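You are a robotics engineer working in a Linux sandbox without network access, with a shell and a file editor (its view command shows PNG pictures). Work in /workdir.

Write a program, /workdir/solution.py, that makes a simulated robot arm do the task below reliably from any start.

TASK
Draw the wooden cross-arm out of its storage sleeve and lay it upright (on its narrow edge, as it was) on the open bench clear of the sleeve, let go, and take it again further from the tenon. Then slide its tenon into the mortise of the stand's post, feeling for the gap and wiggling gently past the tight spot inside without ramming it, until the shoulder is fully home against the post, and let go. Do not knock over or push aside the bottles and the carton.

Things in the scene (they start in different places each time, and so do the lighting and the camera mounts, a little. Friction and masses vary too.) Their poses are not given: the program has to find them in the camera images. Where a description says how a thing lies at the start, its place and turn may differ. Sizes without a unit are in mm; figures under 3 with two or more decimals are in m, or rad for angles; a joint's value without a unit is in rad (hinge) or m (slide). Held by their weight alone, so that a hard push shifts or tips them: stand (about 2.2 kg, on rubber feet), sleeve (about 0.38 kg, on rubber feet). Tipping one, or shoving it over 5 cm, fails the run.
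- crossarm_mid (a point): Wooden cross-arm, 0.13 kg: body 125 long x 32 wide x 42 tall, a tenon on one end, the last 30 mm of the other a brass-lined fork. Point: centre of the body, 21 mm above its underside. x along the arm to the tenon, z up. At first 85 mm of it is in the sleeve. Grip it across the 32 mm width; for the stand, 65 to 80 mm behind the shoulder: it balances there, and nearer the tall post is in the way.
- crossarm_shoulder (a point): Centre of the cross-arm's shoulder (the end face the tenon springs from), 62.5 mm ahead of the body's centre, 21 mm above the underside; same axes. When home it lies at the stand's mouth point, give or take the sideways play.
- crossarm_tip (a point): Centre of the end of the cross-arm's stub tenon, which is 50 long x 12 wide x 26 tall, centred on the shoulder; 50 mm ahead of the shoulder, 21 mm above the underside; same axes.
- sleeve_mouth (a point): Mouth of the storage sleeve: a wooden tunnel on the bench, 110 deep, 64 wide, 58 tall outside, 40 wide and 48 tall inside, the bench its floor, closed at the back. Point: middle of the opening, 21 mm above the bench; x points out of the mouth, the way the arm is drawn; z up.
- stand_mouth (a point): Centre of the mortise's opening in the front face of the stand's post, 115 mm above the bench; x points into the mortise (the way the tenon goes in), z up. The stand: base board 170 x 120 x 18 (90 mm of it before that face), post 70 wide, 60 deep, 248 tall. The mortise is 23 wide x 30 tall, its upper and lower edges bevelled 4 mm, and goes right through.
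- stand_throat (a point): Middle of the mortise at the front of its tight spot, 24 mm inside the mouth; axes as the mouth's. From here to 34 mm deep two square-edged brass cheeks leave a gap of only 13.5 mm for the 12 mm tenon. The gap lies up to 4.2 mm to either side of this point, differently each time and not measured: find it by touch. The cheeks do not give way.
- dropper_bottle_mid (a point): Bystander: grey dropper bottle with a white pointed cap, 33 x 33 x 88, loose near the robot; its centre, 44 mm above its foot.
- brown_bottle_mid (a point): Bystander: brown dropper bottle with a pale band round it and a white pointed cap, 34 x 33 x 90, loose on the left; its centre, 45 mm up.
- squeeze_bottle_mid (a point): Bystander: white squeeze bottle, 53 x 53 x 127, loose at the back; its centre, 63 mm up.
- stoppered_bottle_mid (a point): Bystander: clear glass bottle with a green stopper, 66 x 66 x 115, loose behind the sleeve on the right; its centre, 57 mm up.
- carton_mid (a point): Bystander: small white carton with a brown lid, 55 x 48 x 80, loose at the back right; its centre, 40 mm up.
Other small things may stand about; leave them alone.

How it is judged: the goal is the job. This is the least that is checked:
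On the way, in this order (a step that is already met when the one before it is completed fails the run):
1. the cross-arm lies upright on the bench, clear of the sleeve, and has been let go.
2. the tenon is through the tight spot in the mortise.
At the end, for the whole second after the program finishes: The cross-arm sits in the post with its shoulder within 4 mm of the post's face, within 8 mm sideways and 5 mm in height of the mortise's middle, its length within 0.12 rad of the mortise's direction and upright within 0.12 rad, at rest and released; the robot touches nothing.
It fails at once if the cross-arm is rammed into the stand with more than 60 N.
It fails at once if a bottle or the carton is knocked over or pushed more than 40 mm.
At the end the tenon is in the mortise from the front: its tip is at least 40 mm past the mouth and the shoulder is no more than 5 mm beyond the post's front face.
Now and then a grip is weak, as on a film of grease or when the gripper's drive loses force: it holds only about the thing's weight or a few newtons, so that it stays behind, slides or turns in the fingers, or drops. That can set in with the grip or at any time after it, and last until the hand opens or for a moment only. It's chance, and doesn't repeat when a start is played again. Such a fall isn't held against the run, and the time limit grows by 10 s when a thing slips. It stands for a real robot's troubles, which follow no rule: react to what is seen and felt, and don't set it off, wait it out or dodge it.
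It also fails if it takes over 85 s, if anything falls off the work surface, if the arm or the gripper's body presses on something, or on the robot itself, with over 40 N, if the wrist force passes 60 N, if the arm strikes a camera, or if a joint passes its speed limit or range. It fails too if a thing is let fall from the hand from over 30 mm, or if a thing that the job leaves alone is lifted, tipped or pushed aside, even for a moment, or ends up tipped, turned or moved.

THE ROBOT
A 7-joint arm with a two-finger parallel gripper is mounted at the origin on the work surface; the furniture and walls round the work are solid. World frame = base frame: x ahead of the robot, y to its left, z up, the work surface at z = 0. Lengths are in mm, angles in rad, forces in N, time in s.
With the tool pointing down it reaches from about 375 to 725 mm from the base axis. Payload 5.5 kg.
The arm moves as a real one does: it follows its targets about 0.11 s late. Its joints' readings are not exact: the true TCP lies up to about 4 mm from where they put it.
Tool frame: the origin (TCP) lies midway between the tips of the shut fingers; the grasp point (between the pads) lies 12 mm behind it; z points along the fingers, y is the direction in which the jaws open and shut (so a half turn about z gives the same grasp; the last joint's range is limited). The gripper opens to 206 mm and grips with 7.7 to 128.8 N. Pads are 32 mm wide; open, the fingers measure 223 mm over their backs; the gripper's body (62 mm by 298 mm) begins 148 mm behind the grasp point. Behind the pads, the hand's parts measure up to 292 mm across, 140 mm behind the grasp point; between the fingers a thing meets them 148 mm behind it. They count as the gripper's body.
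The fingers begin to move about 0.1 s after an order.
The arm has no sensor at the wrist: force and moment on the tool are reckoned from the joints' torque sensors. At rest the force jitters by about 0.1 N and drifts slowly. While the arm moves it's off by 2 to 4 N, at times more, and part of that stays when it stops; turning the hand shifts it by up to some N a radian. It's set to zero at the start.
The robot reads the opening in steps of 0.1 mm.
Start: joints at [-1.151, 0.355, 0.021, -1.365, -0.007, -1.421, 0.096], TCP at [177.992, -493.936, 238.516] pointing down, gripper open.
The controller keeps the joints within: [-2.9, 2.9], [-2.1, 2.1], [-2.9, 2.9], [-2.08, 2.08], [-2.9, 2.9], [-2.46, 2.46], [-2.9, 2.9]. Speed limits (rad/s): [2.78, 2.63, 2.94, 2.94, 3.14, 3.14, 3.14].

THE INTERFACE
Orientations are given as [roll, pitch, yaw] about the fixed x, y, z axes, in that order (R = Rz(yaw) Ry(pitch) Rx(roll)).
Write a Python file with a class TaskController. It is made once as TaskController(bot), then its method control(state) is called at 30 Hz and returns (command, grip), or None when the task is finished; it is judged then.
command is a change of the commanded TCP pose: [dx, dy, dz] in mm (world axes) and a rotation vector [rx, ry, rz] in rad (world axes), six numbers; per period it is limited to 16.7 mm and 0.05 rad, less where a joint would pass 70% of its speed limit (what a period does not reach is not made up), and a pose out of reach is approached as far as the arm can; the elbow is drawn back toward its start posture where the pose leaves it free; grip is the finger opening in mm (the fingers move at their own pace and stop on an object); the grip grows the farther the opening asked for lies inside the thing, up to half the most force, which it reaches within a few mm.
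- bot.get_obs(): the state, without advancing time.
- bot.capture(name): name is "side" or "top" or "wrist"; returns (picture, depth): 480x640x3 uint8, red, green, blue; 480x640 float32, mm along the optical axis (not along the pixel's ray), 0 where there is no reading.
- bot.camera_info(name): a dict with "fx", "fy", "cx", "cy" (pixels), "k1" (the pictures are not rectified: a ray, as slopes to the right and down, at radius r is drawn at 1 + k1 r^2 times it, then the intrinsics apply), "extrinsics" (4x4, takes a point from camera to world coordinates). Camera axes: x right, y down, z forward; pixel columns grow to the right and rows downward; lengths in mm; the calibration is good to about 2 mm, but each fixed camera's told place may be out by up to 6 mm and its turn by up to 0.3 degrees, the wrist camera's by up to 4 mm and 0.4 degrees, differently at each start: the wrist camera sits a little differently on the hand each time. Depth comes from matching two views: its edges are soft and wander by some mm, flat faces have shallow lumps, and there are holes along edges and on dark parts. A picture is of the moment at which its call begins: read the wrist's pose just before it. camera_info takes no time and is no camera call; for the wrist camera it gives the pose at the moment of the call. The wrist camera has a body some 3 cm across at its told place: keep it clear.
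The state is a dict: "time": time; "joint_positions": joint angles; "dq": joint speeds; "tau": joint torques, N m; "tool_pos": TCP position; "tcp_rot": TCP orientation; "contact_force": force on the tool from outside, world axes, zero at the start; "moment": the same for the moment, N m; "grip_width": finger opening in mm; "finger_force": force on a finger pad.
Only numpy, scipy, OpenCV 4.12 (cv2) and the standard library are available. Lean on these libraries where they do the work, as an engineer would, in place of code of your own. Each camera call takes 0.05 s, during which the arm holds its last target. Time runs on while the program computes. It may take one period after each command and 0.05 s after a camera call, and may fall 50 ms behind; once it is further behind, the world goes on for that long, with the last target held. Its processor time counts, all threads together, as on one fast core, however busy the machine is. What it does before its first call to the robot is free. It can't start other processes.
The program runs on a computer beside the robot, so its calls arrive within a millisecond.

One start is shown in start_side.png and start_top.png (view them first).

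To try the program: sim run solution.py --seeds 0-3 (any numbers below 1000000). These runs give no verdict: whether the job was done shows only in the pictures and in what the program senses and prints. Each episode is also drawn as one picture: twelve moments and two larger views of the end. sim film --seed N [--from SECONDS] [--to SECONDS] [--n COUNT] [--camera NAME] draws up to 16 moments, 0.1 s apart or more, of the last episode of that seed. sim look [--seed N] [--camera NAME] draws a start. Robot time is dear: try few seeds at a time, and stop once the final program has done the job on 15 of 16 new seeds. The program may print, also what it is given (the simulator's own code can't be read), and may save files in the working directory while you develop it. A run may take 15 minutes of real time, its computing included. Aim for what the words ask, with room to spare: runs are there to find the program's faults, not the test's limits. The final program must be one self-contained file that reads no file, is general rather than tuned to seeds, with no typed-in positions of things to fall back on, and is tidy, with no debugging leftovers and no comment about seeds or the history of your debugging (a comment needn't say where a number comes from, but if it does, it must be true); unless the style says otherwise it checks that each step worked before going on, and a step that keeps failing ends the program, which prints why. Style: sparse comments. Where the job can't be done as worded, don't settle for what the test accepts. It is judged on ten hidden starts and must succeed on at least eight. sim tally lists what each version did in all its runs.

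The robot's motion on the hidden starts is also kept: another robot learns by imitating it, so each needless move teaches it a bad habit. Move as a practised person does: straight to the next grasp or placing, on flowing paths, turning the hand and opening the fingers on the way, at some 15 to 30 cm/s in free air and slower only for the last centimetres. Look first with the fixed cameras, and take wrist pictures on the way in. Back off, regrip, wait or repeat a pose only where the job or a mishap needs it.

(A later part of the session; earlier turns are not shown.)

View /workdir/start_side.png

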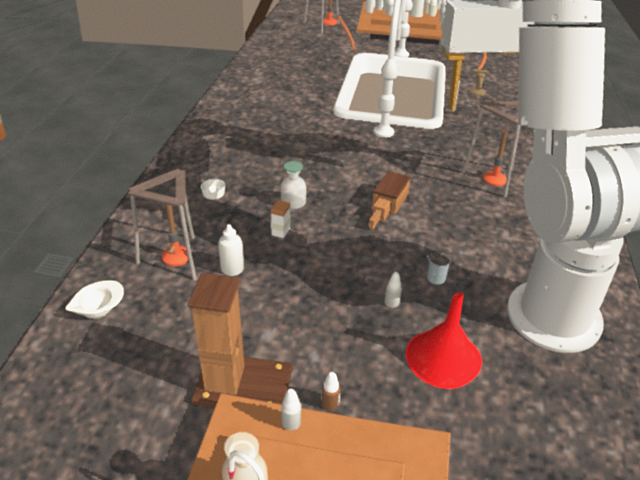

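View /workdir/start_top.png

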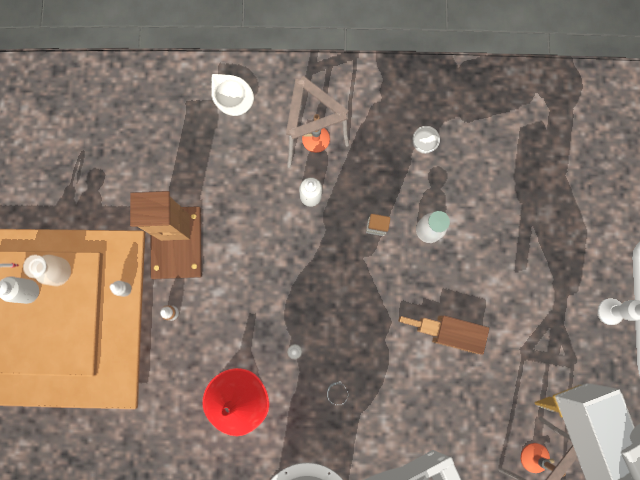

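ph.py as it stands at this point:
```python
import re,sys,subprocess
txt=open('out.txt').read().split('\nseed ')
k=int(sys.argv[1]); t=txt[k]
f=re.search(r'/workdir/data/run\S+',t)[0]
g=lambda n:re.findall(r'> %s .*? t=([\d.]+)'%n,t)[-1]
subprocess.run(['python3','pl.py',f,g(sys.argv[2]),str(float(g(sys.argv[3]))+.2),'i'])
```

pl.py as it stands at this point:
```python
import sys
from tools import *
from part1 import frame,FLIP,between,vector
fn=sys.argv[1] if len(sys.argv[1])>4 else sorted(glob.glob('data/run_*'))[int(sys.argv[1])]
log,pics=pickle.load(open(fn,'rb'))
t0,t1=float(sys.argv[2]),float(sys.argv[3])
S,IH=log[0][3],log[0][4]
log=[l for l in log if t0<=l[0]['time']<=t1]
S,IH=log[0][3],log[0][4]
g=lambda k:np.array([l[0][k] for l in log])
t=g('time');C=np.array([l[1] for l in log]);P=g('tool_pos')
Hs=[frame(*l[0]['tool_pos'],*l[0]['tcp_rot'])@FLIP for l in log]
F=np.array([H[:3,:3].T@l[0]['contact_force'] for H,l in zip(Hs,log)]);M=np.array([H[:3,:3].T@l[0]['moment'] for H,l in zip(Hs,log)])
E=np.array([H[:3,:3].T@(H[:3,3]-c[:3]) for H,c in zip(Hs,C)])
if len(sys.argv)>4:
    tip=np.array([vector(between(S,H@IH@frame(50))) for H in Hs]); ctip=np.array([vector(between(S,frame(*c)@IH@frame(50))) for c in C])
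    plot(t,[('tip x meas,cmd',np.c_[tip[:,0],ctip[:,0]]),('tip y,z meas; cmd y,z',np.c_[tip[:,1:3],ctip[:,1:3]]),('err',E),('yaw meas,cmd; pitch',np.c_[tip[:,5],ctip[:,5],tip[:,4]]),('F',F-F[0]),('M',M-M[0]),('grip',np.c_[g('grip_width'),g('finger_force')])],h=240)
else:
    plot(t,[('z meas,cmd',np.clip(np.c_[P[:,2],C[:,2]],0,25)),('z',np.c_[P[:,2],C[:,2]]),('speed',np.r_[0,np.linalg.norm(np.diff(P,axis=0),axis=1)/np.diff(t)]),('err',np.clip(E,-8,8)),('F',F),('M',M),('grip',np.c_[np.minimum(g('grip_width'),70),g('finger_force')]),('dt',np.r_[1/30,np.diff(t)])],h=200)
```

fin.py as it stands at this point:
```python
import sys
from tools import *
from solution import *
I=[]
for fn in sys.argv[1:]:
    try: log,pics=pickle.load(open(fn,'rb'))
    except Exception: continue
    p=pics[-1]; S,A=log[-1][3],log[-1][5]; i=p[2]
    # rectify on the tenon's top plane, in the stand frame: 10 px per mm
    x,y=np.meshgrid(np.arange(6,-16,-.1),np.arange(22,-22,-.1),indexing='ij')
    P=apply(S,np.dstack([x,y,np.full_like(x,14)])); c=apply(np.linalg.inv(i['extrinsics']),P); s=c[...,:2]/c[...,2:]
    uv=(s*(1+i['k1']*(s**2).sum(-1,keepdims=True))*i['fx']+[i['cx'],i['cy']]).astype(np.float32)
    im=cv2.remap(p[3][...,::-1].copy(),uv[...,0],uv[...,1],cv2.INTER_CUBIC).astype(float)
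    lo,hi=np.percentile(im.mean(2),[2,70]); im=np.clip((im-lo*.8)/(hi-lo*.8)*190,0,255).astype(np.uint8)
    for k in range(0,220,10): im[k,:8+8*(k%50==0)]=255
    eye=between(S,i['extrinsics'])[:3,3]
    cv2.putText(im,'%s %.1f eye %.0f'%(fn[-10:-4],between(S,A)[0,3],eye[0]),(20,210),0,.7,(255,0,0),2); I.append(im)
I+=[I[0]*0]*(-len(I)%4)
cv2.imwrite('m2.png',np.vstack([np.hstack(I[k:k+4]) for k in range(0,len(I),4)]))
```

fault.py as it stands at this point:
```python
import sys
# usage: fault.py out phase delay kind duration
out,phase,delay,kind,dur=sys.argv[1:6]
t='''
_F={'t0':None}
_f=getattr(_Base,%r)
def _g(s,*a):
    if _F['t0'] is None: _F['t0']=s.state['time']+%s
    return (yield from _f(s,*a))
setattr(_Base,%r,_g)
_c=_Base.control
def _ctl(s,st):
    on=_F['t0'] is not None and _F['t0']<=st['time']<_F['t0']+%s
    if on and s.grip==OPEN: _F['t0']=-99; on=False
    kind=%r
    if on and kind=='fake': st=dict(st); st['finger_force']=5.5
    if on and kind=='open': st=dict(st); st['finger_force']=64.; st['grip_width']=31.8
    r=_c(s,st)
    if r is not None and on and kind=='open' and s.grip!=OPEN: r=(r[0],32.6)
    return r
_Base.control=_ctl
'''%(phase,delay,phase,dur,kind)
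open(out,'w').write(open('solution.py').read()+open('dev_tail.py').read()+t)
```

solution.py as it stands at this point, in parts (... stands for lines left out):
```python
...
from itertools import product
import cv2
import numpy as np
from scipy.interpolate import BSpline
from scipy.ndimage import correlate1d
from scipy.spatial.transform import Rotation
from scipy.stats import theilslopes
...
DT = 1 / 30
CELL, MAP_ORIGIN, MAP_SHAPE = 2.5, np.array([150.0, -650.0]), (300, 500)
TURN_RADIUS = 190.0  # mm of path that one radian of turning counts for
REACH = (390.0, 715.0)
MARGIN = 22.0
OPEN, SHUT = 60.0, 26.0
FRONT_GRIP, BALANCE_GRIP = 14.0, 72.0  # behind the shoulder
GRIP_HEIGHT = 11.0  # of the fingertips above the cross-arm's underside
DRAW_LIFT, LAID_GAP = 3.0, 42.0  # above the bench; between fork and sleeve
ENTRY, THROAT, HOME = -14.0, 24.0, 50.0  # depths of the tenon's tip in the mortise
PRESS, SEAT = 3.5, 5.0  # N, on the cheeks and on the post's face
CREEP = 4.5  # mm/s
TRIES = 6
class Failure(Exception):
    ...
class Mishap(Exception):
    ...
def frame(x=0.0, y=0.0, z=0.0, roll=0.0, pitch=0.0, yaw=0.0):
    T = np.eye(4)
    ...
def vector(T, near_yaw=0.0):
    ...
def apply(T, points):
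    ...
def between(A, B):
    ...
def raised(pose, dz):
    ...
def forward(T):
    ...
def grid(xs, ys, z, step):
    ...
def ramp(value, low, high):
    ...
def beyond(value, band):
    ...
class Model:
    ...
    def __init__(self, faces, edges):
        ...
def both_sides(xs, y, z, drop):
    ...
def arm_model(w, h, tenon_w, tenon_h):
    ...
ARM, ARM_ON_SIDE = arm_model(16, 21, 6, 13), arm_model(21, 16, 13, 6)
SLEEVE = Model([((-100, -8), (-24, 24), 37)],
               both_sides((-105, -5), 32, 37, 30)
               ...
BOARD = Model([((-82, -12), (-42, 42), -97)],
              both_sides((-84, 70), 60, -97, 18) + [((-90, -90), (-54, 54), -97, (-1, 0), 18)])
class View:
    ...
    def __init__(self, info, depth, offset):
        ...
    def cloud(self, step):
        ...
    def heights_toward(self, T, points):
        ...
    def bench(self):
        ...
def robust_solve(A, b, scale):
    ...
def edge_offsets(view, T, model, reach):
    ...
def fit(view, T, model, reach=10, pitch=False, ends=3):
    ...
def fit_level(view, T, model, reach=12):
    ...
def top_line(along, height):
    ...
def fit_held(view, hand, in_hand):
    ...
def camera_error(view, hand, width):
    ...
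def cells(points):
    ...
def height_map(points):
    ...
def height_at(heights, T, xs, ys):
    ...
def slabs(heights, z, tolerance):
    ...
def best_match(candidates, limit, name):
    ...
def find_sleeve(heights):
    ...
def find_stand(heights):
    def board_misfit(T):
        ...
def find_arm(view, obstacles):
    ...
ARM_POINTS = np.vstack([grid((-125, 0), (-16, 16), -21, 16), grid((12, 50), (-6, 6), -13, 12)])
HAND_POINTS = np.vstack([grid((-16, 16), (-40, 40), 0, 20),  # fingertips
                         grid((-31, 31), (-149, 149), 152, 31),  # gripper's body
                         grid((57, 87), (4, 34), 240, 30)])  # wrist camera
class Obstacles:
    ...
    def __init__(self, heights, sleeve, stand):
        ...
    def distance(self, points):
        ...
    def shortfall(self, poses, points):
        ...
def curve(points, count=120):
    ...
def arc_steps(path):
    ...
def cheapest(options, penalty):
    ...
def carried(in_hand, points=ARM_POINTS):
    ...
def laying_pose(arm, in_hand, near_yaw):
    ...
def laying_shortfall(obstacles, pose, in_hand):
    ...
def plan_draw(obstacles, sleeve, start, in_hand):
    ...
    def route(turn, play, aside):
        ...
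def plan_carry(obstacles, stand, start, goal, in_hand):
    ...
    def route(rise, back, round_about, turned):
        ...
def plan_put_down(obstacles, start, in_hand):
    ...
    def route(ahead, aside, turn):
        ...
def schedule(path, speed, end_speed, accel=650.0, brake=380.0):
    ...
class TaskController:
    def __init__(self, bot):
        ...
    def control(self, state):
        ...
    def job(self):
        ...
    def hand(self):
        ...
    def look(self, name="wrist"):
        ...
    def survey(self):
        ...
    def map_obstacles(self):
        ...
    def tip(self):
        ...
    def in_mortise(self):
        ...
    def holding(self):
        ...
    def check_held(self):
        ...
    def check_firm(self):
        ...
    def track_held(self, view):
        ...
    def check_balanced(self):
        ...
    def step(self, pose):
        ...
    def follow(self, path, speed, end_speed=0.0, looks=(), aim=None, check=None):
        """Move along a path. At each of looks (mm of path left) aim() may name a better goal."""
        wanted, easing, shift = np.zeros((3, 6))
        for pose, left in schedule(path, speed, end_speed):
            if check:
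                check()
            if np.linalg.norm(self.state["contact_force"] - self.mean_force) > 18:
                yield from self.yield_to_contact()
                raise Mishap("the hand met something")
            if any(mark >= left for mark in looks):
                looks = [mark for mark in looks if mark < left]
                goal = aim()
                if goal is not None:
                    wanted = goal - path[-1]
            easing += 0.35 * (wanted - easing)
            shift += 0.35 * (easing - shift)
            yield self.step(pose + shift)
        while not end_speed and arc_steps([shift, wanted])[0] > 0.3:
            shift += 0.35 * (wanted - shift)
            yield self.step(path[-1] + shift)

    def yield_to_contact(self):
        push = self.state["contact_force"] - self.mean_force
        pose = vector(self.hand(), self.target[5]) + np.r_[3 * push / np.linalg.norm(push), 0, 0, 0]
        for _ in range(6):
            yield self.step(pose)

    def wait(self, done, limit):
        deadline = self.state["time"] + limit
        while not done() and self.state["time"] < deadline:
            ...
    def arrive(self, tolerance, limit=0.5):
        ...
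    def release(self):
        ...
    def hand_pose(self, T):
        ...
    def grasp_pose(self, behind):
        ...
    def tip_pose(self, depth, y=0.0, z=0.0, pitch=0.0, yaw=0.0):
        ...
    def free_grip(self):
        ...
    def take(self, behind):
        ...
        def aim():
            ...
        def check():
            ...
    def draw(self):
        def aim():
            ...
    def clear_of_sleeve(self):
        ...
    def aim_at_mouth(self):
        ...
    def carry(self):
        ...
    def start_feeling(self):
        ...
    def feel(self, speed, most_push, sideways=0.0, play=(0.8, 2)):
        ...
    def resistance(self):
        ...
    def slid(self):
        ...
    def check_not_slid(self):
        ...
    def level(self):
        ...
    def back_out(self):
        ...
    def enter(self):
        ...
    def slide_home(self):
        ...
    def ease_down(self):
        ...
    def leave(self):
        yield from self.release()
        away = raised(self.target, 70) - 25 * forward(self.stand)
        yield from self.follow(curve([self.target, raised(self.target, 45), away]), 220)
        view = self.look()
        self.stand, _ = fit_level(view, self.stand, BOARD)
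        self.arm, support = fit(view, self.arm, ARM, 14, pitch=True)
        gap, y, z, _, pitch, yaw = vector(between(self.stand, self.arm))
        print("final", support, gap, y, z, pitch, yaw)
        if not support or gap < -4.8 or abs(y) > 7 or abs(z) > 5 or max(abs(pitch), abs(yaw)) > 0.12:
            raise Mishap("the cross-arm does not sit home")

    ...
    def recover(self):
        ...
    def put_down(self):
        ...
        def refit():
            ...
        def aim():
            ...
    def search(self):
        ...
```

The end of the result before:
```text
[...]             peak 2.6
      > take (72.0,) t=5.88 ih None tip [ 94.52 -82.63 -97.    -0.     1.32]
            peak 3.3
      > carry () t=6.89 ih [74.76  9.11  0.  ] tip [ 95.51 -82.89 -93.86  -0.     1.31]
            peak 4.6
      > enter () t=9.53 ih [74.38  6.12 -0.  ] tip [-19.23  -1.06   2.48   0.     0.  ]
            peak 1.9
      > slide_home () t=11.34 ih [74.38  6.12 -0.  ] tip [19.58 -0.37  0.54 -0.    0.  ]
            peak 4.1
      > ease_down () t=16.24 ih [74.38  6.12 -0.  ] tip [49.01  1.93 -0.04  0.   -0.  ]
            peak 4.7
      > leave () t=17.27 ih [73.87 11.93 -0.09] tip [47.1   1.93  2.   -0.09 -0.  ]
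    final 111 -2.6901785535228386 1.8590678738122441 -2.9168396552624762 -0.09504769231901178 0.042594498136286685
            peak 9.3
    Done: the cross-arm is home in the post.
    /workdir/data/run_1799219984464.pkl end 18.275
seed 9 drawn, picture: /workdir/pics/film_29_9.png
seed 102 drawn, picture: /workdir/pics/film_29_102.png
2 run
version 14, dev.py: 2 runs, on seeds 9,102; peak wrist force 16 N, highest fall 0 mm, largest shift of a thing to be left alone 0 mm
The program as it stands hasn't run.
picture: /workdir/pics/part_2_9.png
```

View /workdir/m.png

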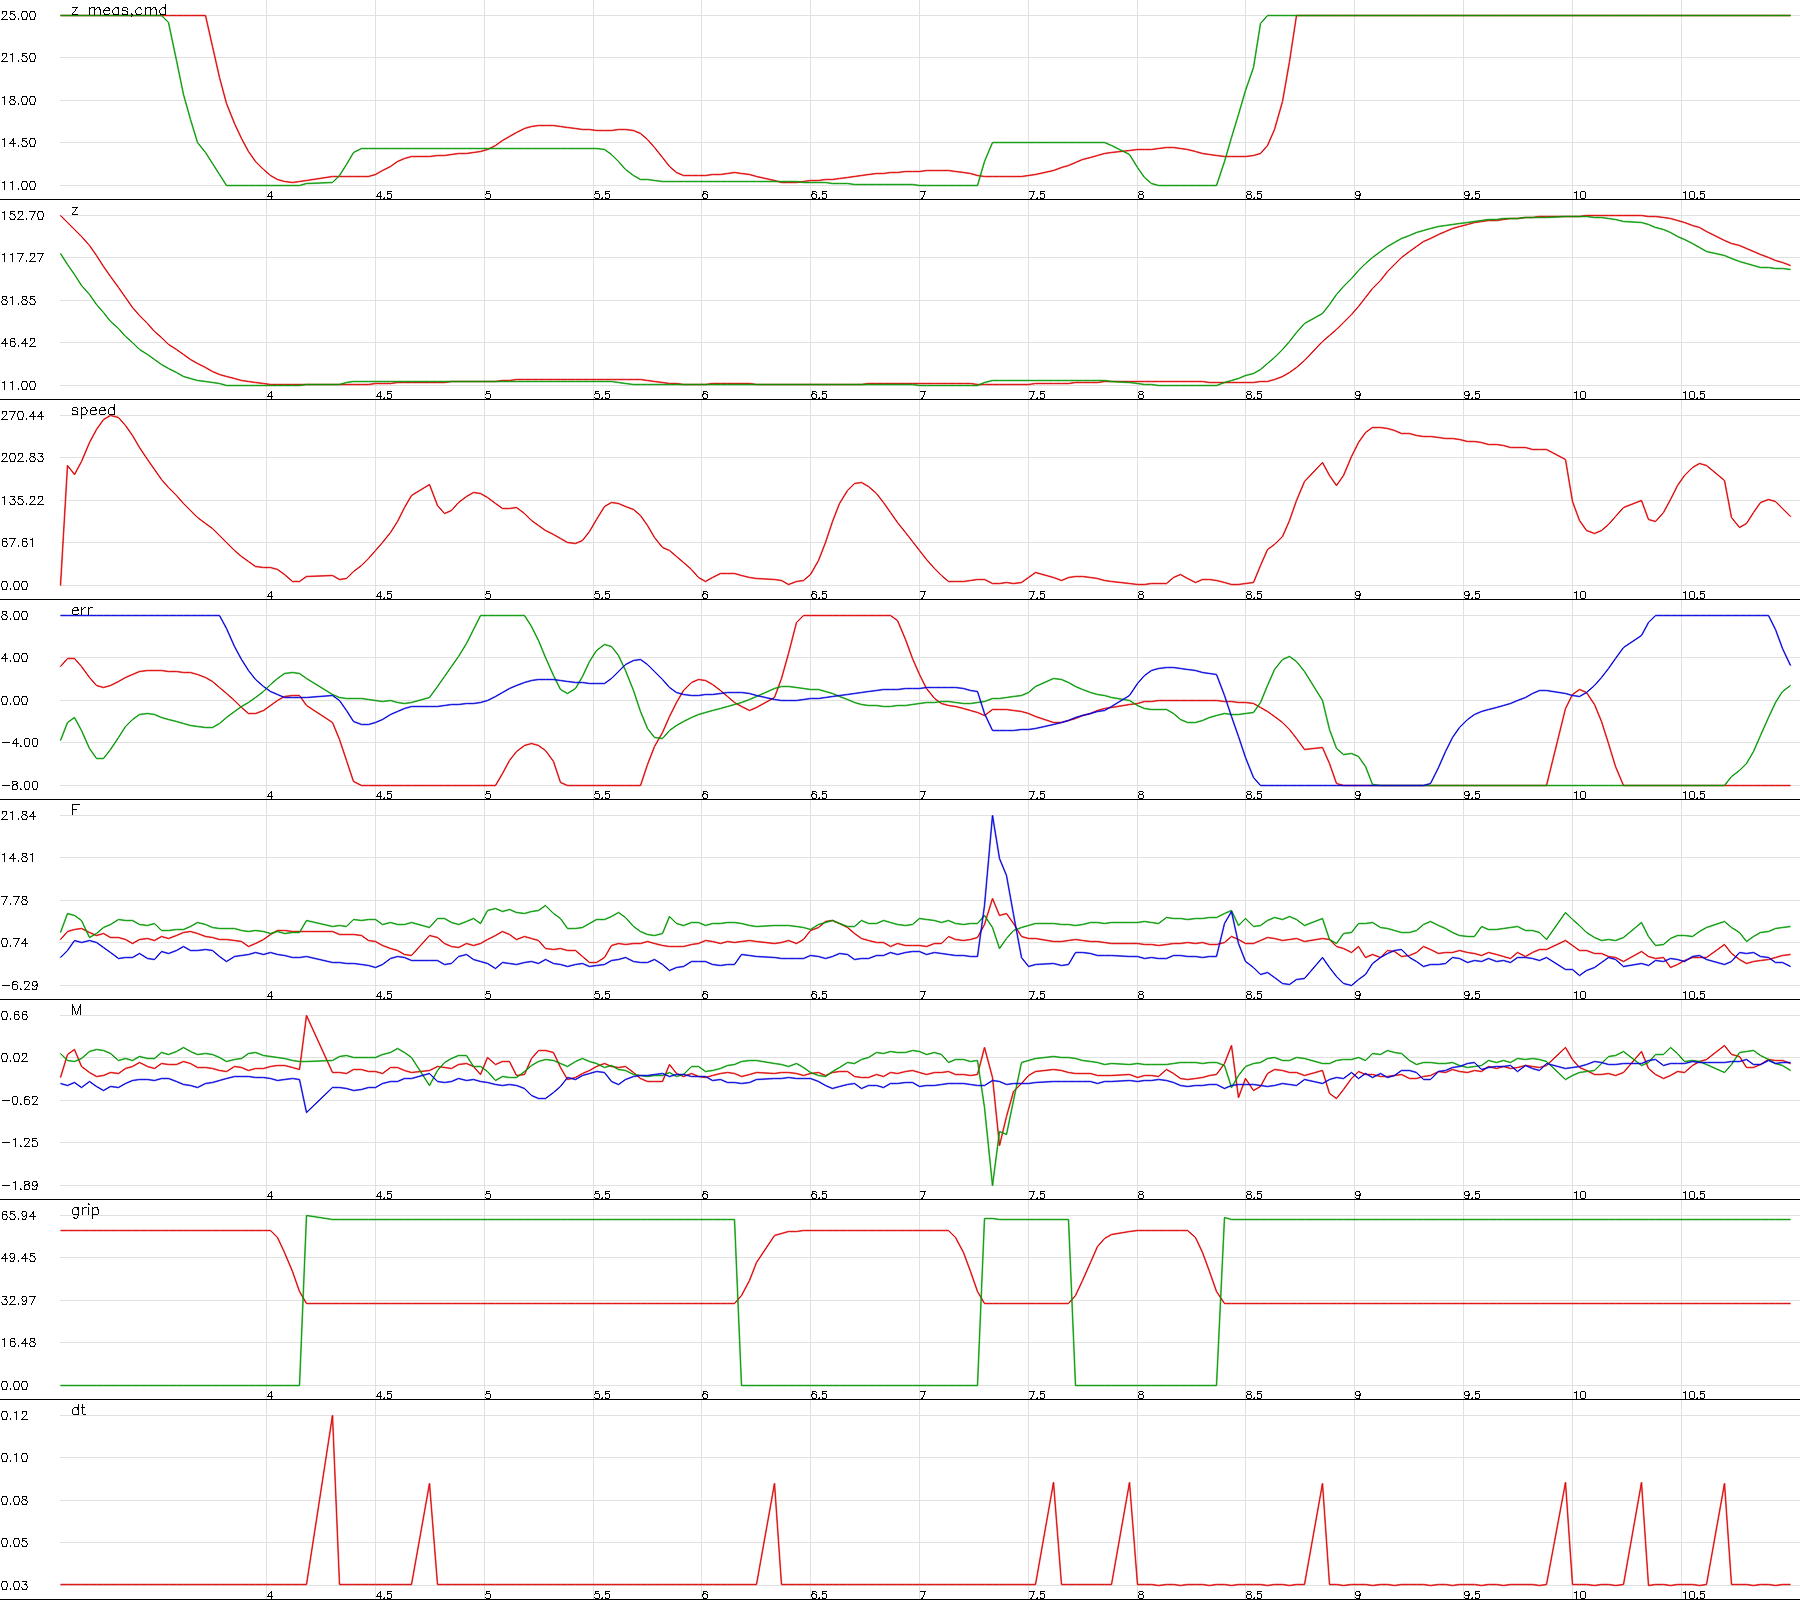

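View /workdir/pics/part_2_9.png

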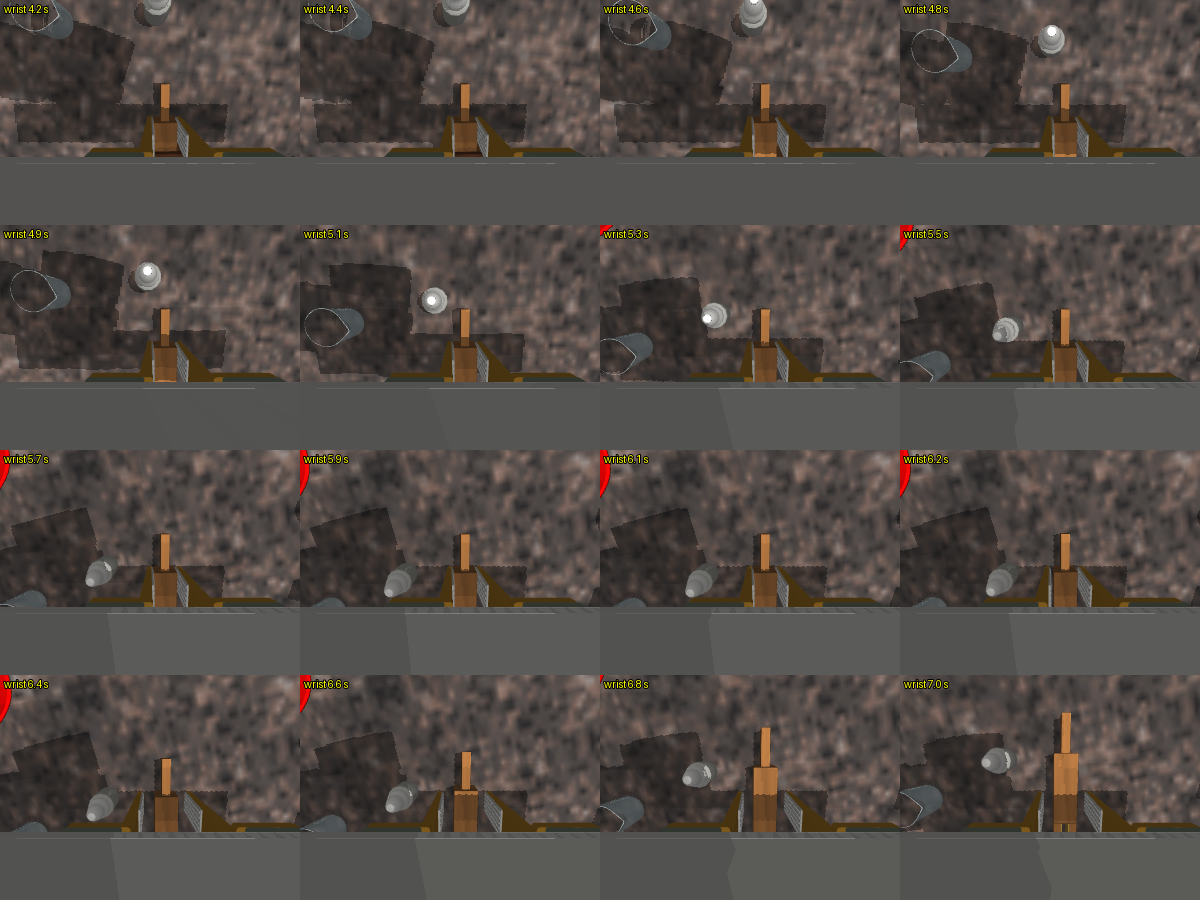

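```bash
cd /workdir; python3 ph.py 0 slide_home leave; cp m.png m3.png; python3 pl.py data/run_1799219984464.pkl 14.5 17.55 i; python3 fin.py $(grep -o '/workdir/data/run[0-9_]*.pkl' out.txt)
```

View /workdir/m3.png

View /workdir/m.png

View /workdir/m2.png

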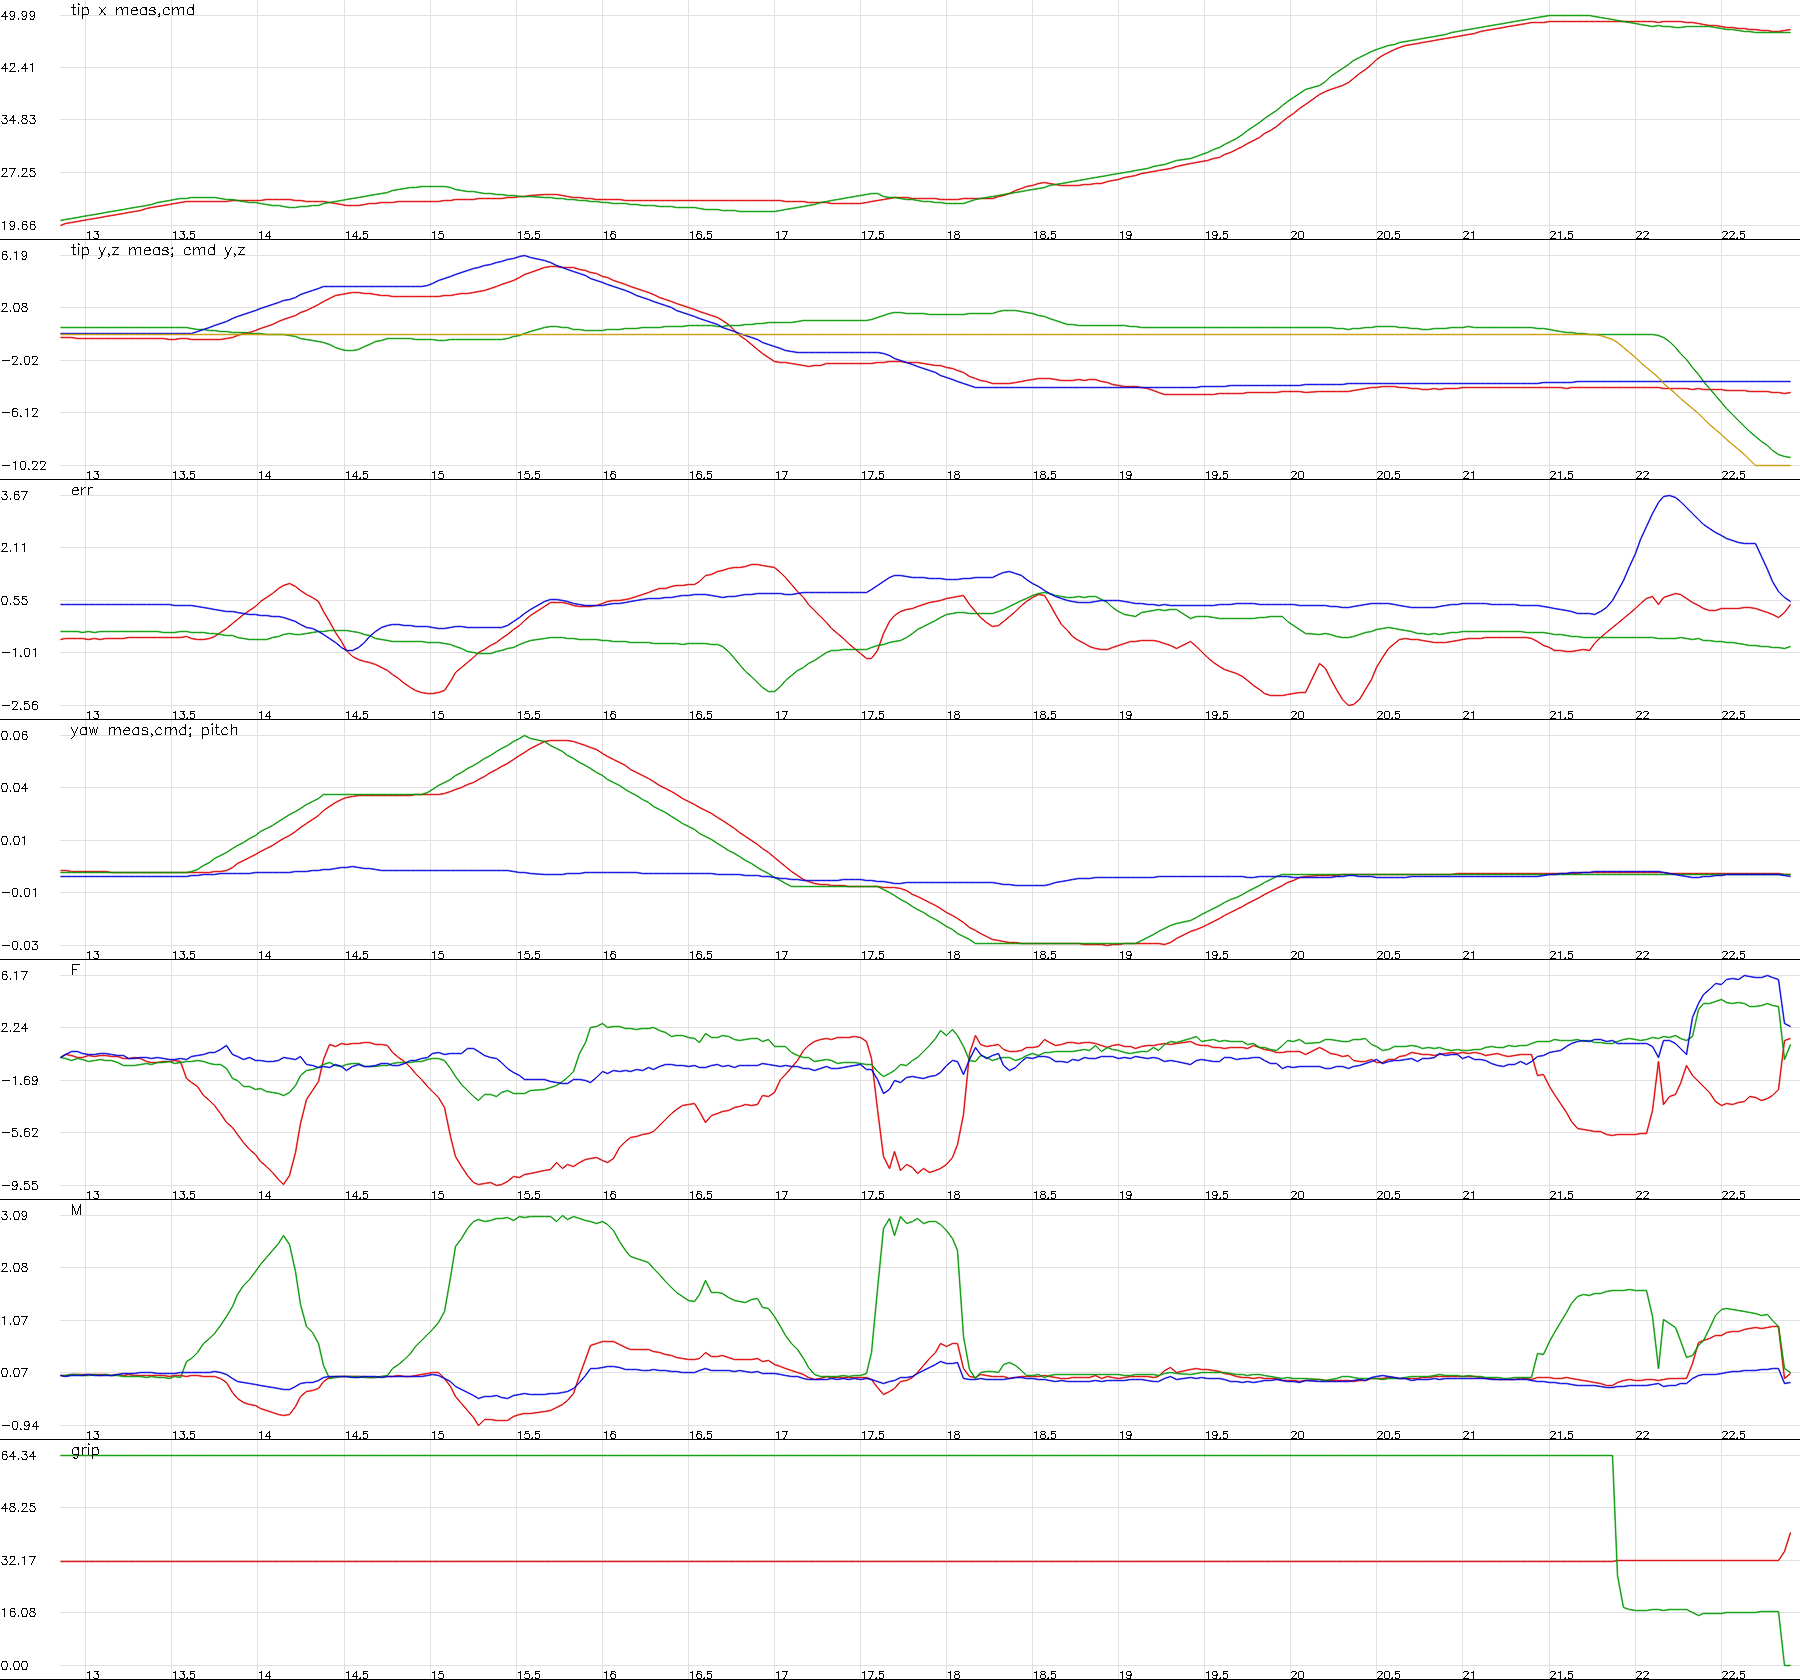

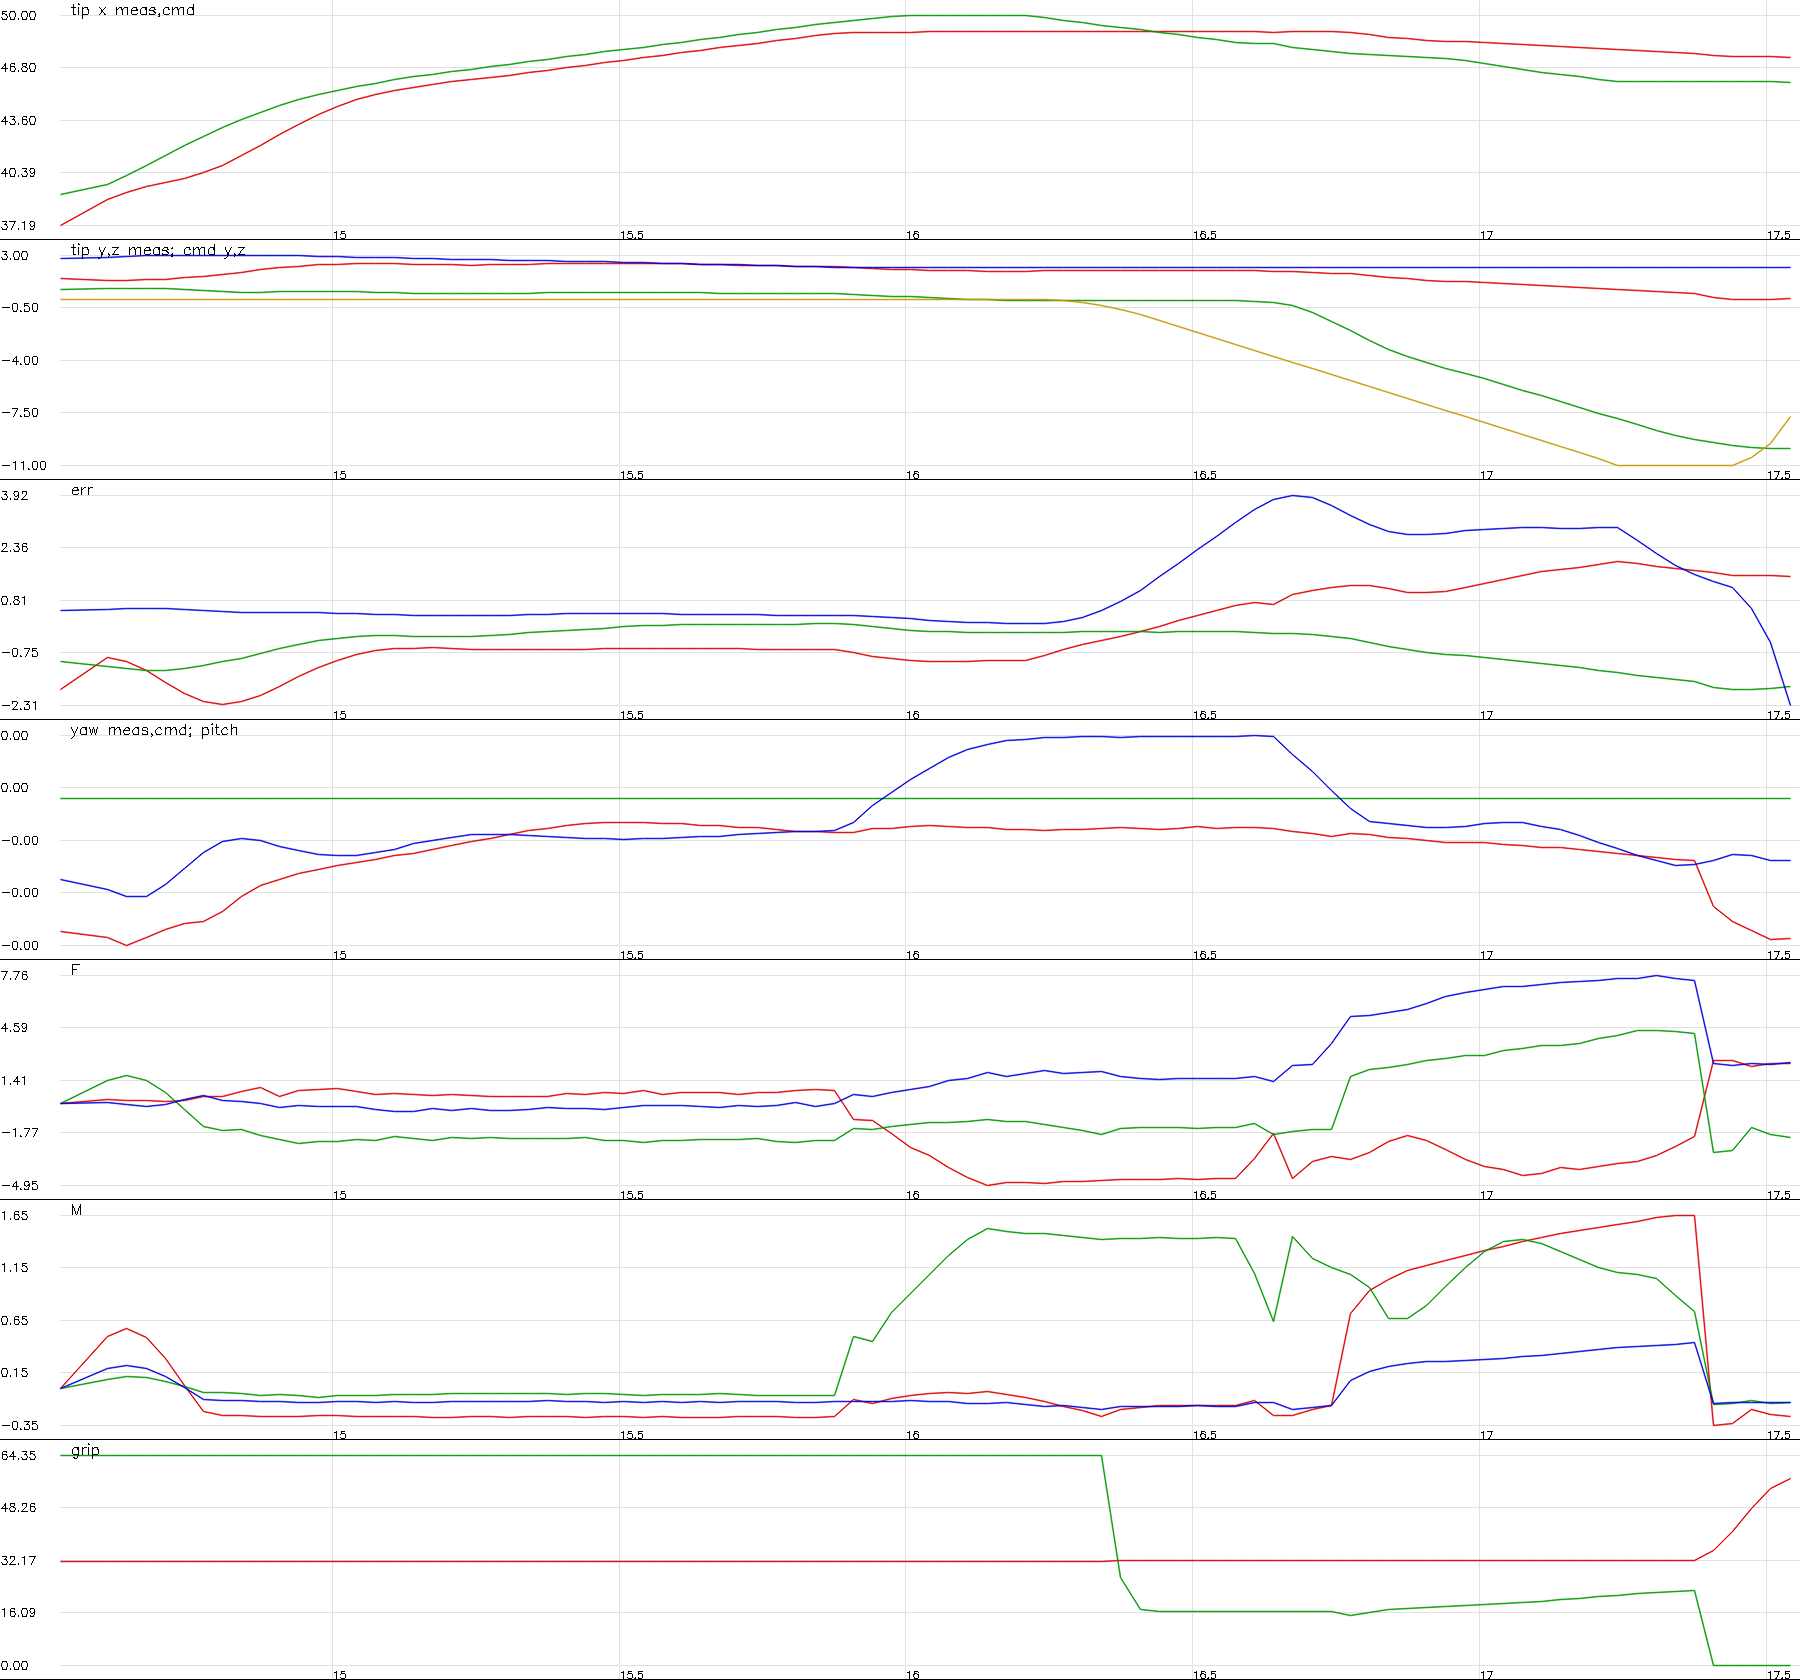

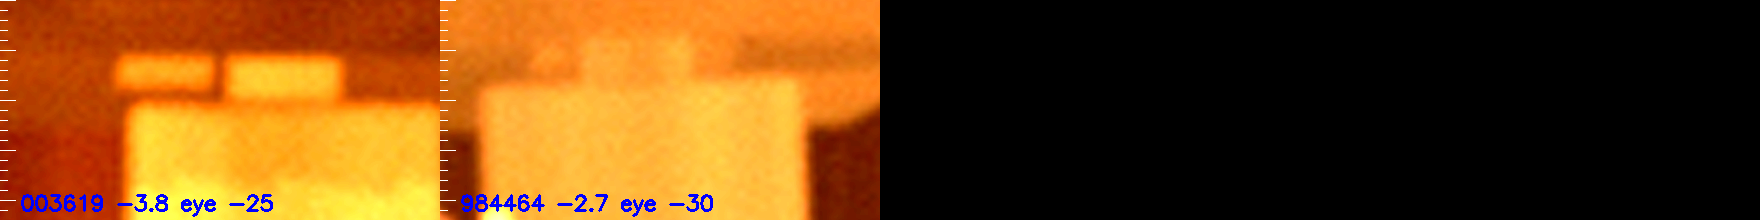

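```bash
cd /workdir; python3 - <<'E'
s=open('solution.py').read()
def rep(a,b):
    global s
    assert s.count(a)==1,a
    s=s.replace(a,b)
rep('''            if np.linalg.norm(self.state["contact_force"] - self.mean_force) > 18:
                yield from self.yield_to_contact()
''','''            jolt = self.state["contact_force"] - self.mean_force
            opposed = jolt @ (pose + shift - self.target)[:3] < 0
            if np.linalg.norm(jolt) > (18 if opposed else 35):
                yield from self.give_way(jolt)
''')
rep('''    def yield_to_contact(self):
        push = self.state["contact_force"] - self.mean_force
        pose = vector(self.hand(), self.target[5]) + np.r_[3 * push / np.linalg.norm(push), 0, 0, 0]
''','''    def give_way(self, force):
        pose = vector(self.hand(), self.target[5]) + np.r_[3 * force / np.linalg.norm(force), 0, 0, 0]
''')
rep("abs(y) > 7 or abs(z) > 5","abs(y) > 7.5 or abs(z) > 5")
open('solution.py','w').write(s)
E
python3 fault.py fa.py carry 1.7 open 0.3; python3 fault.py fb.py carry 2.15 open 0.3; python3 fault.py fc.py enter 0.15 open 0.3; python3 fault.py fd.py slide_home 0.7 open 0.3
(sim run fa.py --seeds 10 >o1 & sim run fb.py --seeds 11 >o2 & sim run fc.py --seeds 12 >o3 & sim run fd.py --seeds 13 >o4 & wait); cat o1 o2 o3 o4 | grep -v ' peak ' | tee out.txt; sim tally | tail -5
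```

```text
seed 10: ran (12.2 s, 0.58 s of it while the program computed)
  peaks (forces smoothed over 0.04 s; joint_speed as a share of its limit): {'wrist_N': 3.53, 'joint_speed': 0.49}
  printed:
      > take (14.0,) t=0.42 ih None tip [-136.29 -168.5   -94.      0.      2.24]
      > draw () t=4.77 ih [13.49  9.51  0.  ] tip [-142.25 -175.45  -93.91   -0.      2.25]
      > take (72.0,) t=6.42 ih None tip [-187.49  -54.64  -95.57   -0.      2.04]
      > carry () t=7.47 ih [74.07  9.54  0.  ] tip [-188.    -54.9   -93.88   -0.      2.04]
    Recovering: the cross-arm is not seen in the fingers.
      > recover () t=9.43 ih [73.53  3.52  0.03] tip [-76.   -11.69  45.25   0.     0.44]
      > put_down () t=9.43 ih [73.53  3.52  0.03] tip [-76.   -11.69  45.25   0.     0.44]
    Recovering: the cross-arm left the fingers.
      > search () t=9.97 ih None tip [-70.46  -6.12  40.39  -0.     0.33]
    Stopped: the cross-arm has fallen on its side.
    /workdir/data/run_1799220123275.pkl end 10.7333
seed 10 drawn, picture: /workdir/pics/film_31_10.png
1 run
seed 11: ran (11.53 s, 0.55 s of it while the program computed)
  peaks (forces smoothed over 0.04 s; joint_speed as a share of its limit): {'wrist_N': 12.93, 'joint_speed': 0.4}
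  printed:
      > take (14.0,) t=0.45 ih None tip [  -5.58 -513.29  -94.      0.      1.27]
      > draw () t=3.90 ih [14.88  9.69  0.  ] tip [  -4.7  -505.96  -94.01    0.      1.27]
      > take (72.0,) t=5.53 ih None tip [  -1.16 -380.65  -95.98    0.      1.48]
      > carry () t=6.55 ih [74.16  9.93  0.  ] tip [  -1.64 -380.6   -93.9    -0.      1.47]
    Recovering: the cross-arm is not seen in the fingers.
      > recover () t=9.15 ih [74.38  8.04 -0.  ] tip [-51.29 -52.36  65.9   -0.01   0.26]
      > put_down () t=9.15 ih [74.38  8.04 -0.  ] tip [-51.29 -52.36  65.9   -0.01   0.26]
    Recovering: the cross-arm left the fingers.
      > search () t=9.48 ih None tip [-50.59 -45.14  63.28  -0.01   0.22]
    Stopped: the cross-arm has fallen on its side.
    /workdir/data/run_1799220125030.pkl end 10.1833
seed 11 drawn, picture: /workdir/pics/film_30_11.png
1 run
seed 12: ran (12.72 s, 0.59 s of it while the program computed)
  peaks (forces smoothed over 0.04 s; joint_speed as a share of its limit): {'wrist_N': 2.82, 'joint_speed': 0.43}
  printed:
      > take (14.0,) t=0.43 ih None tip [-105.02 -328.84  -94.      0.      1.41]
      > draw () t=4.18 ih [14.57  9.65  0.  ] tip [-102.22 -335.51  -93.98   -0.      1.34]
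      > take (72.0,) t=5.75 ih None tip [ -39.74 -222.34  -90.15    0.      1.17]
      > carry () t=6.77 ih [73.63  9.76  0.  ] tip [ -39.29 -222.53  -93.91   -0.      1.17]
      > enter () t=9.43 ih [73.19 13.66  0.  ] tip [-20.38  -0.27   0.98   0.    -0.  ]
    Recovering: the cross-arm left the fingers.
      > recover () t=10.05 ih [73.19 13.66  0.  ] tip [-0.17  0.4   0.9  -0.   -0.  ]
      > search () t=10.28 ih None tip [-0.17  0.4   0.9  -0.   -0.  ]
    Stopped: the cross-arm has fallen on its side.
    /workdir/data/run_1799220122984.pkl end 11.2167
seed 12 drawn, picture: /workdir/pics/film_33_12.png
1 run
seed 13: stopped at 17.96 s: the force at the wrist passed 60 N (17.96 s, 0.62 s of it while the program computed)
  peaks (forces smoothed over 0.04 s; joint_speed as a share of its limit): {'wrist_N': 64.66, 'joint_speed': 0.45}
  printed:
      > take (14.0,) t=0.38 ih None tip [ -61.66 -316.15  -94.      0.      1.44]
      > draw () t=4.43 ih [14.76  9.36  0.  ] tip [ -72.25 -318.85  -94.01    0.      1.45]
      > take (72.0,) t=6.10 ih None tip [ -92.9  -194.17  -91.53   -0.01    1.68]
      > carry () t=7.15 ih [74.25  9.59  0.  ] tip [ -92.88 -194.17  -93.88   -0.      1.68]
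      > enter () t=10.12 ih [74.57 12.08 -0.01] tip [-18.74  -2.96   2.25  -0.    -0.  ]
      > slide_home () t=11.93 ih [74.57 12.08 -0.01] tip [19.68 -0.41  0.52 -0.   -0.  ]
    Recovering: the cross-arm left the fingers.
      > recover () t=13.10 ih [74.57 12.08 -0.01] tip [25.03 -0.42  0.57 -0.   -0.  ]
      > search () t=13.33 ih None tip [25.03 -0.42  0.57 -0.   -0.  ]
      > take (14.0,) t=14.27 ih None tip [ -5.24   1.71 -57.12  -0.21  -0.01]
      > carry () t=16.07 ih [12.54  8.72  0.  ] tip [ -5.52   0.39 -56.54  -0.22  -0.01]
    Recovering: the cross-arm sits badly in the fingers.
      > recover () t=16.43 ih [11.95  8.81 -0.06] tip [-10.76  -3.02 -36.75  -0.28  -0.01]
      > put_down () t=16.43 ih [11.95  8.81 -0.06] tip [-10.76  -3.02 -36.75  -0.28  -0.01]
seed 13 drawn, picture: /workdir/pics/film_32_13.png
1 run
version 15, fc.py: 1 runs, on seeds 12; peak wrist force 3 N, highest fall 45 mm, largest shift of a thing to be left alone 0 mm
version 16, fa.py: 1 runs, on seeds 10; peak wrist force 4 N, highest fall 85 mm, largest shift of a thing to be left alone 0 mm
version 17, fb.py: 1 runs, on seeds 11; peak wrist force 13 N, highest fall 107 mm, largest shift of a thing to be left alone 12 mm
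version 18, fd.py: 1 runs, on seeds 13; peak wrist force 65 N, highest fall 10 mm, largest shift of a thing to be left alone 0 mm
The program as it stands hasn't run.
```

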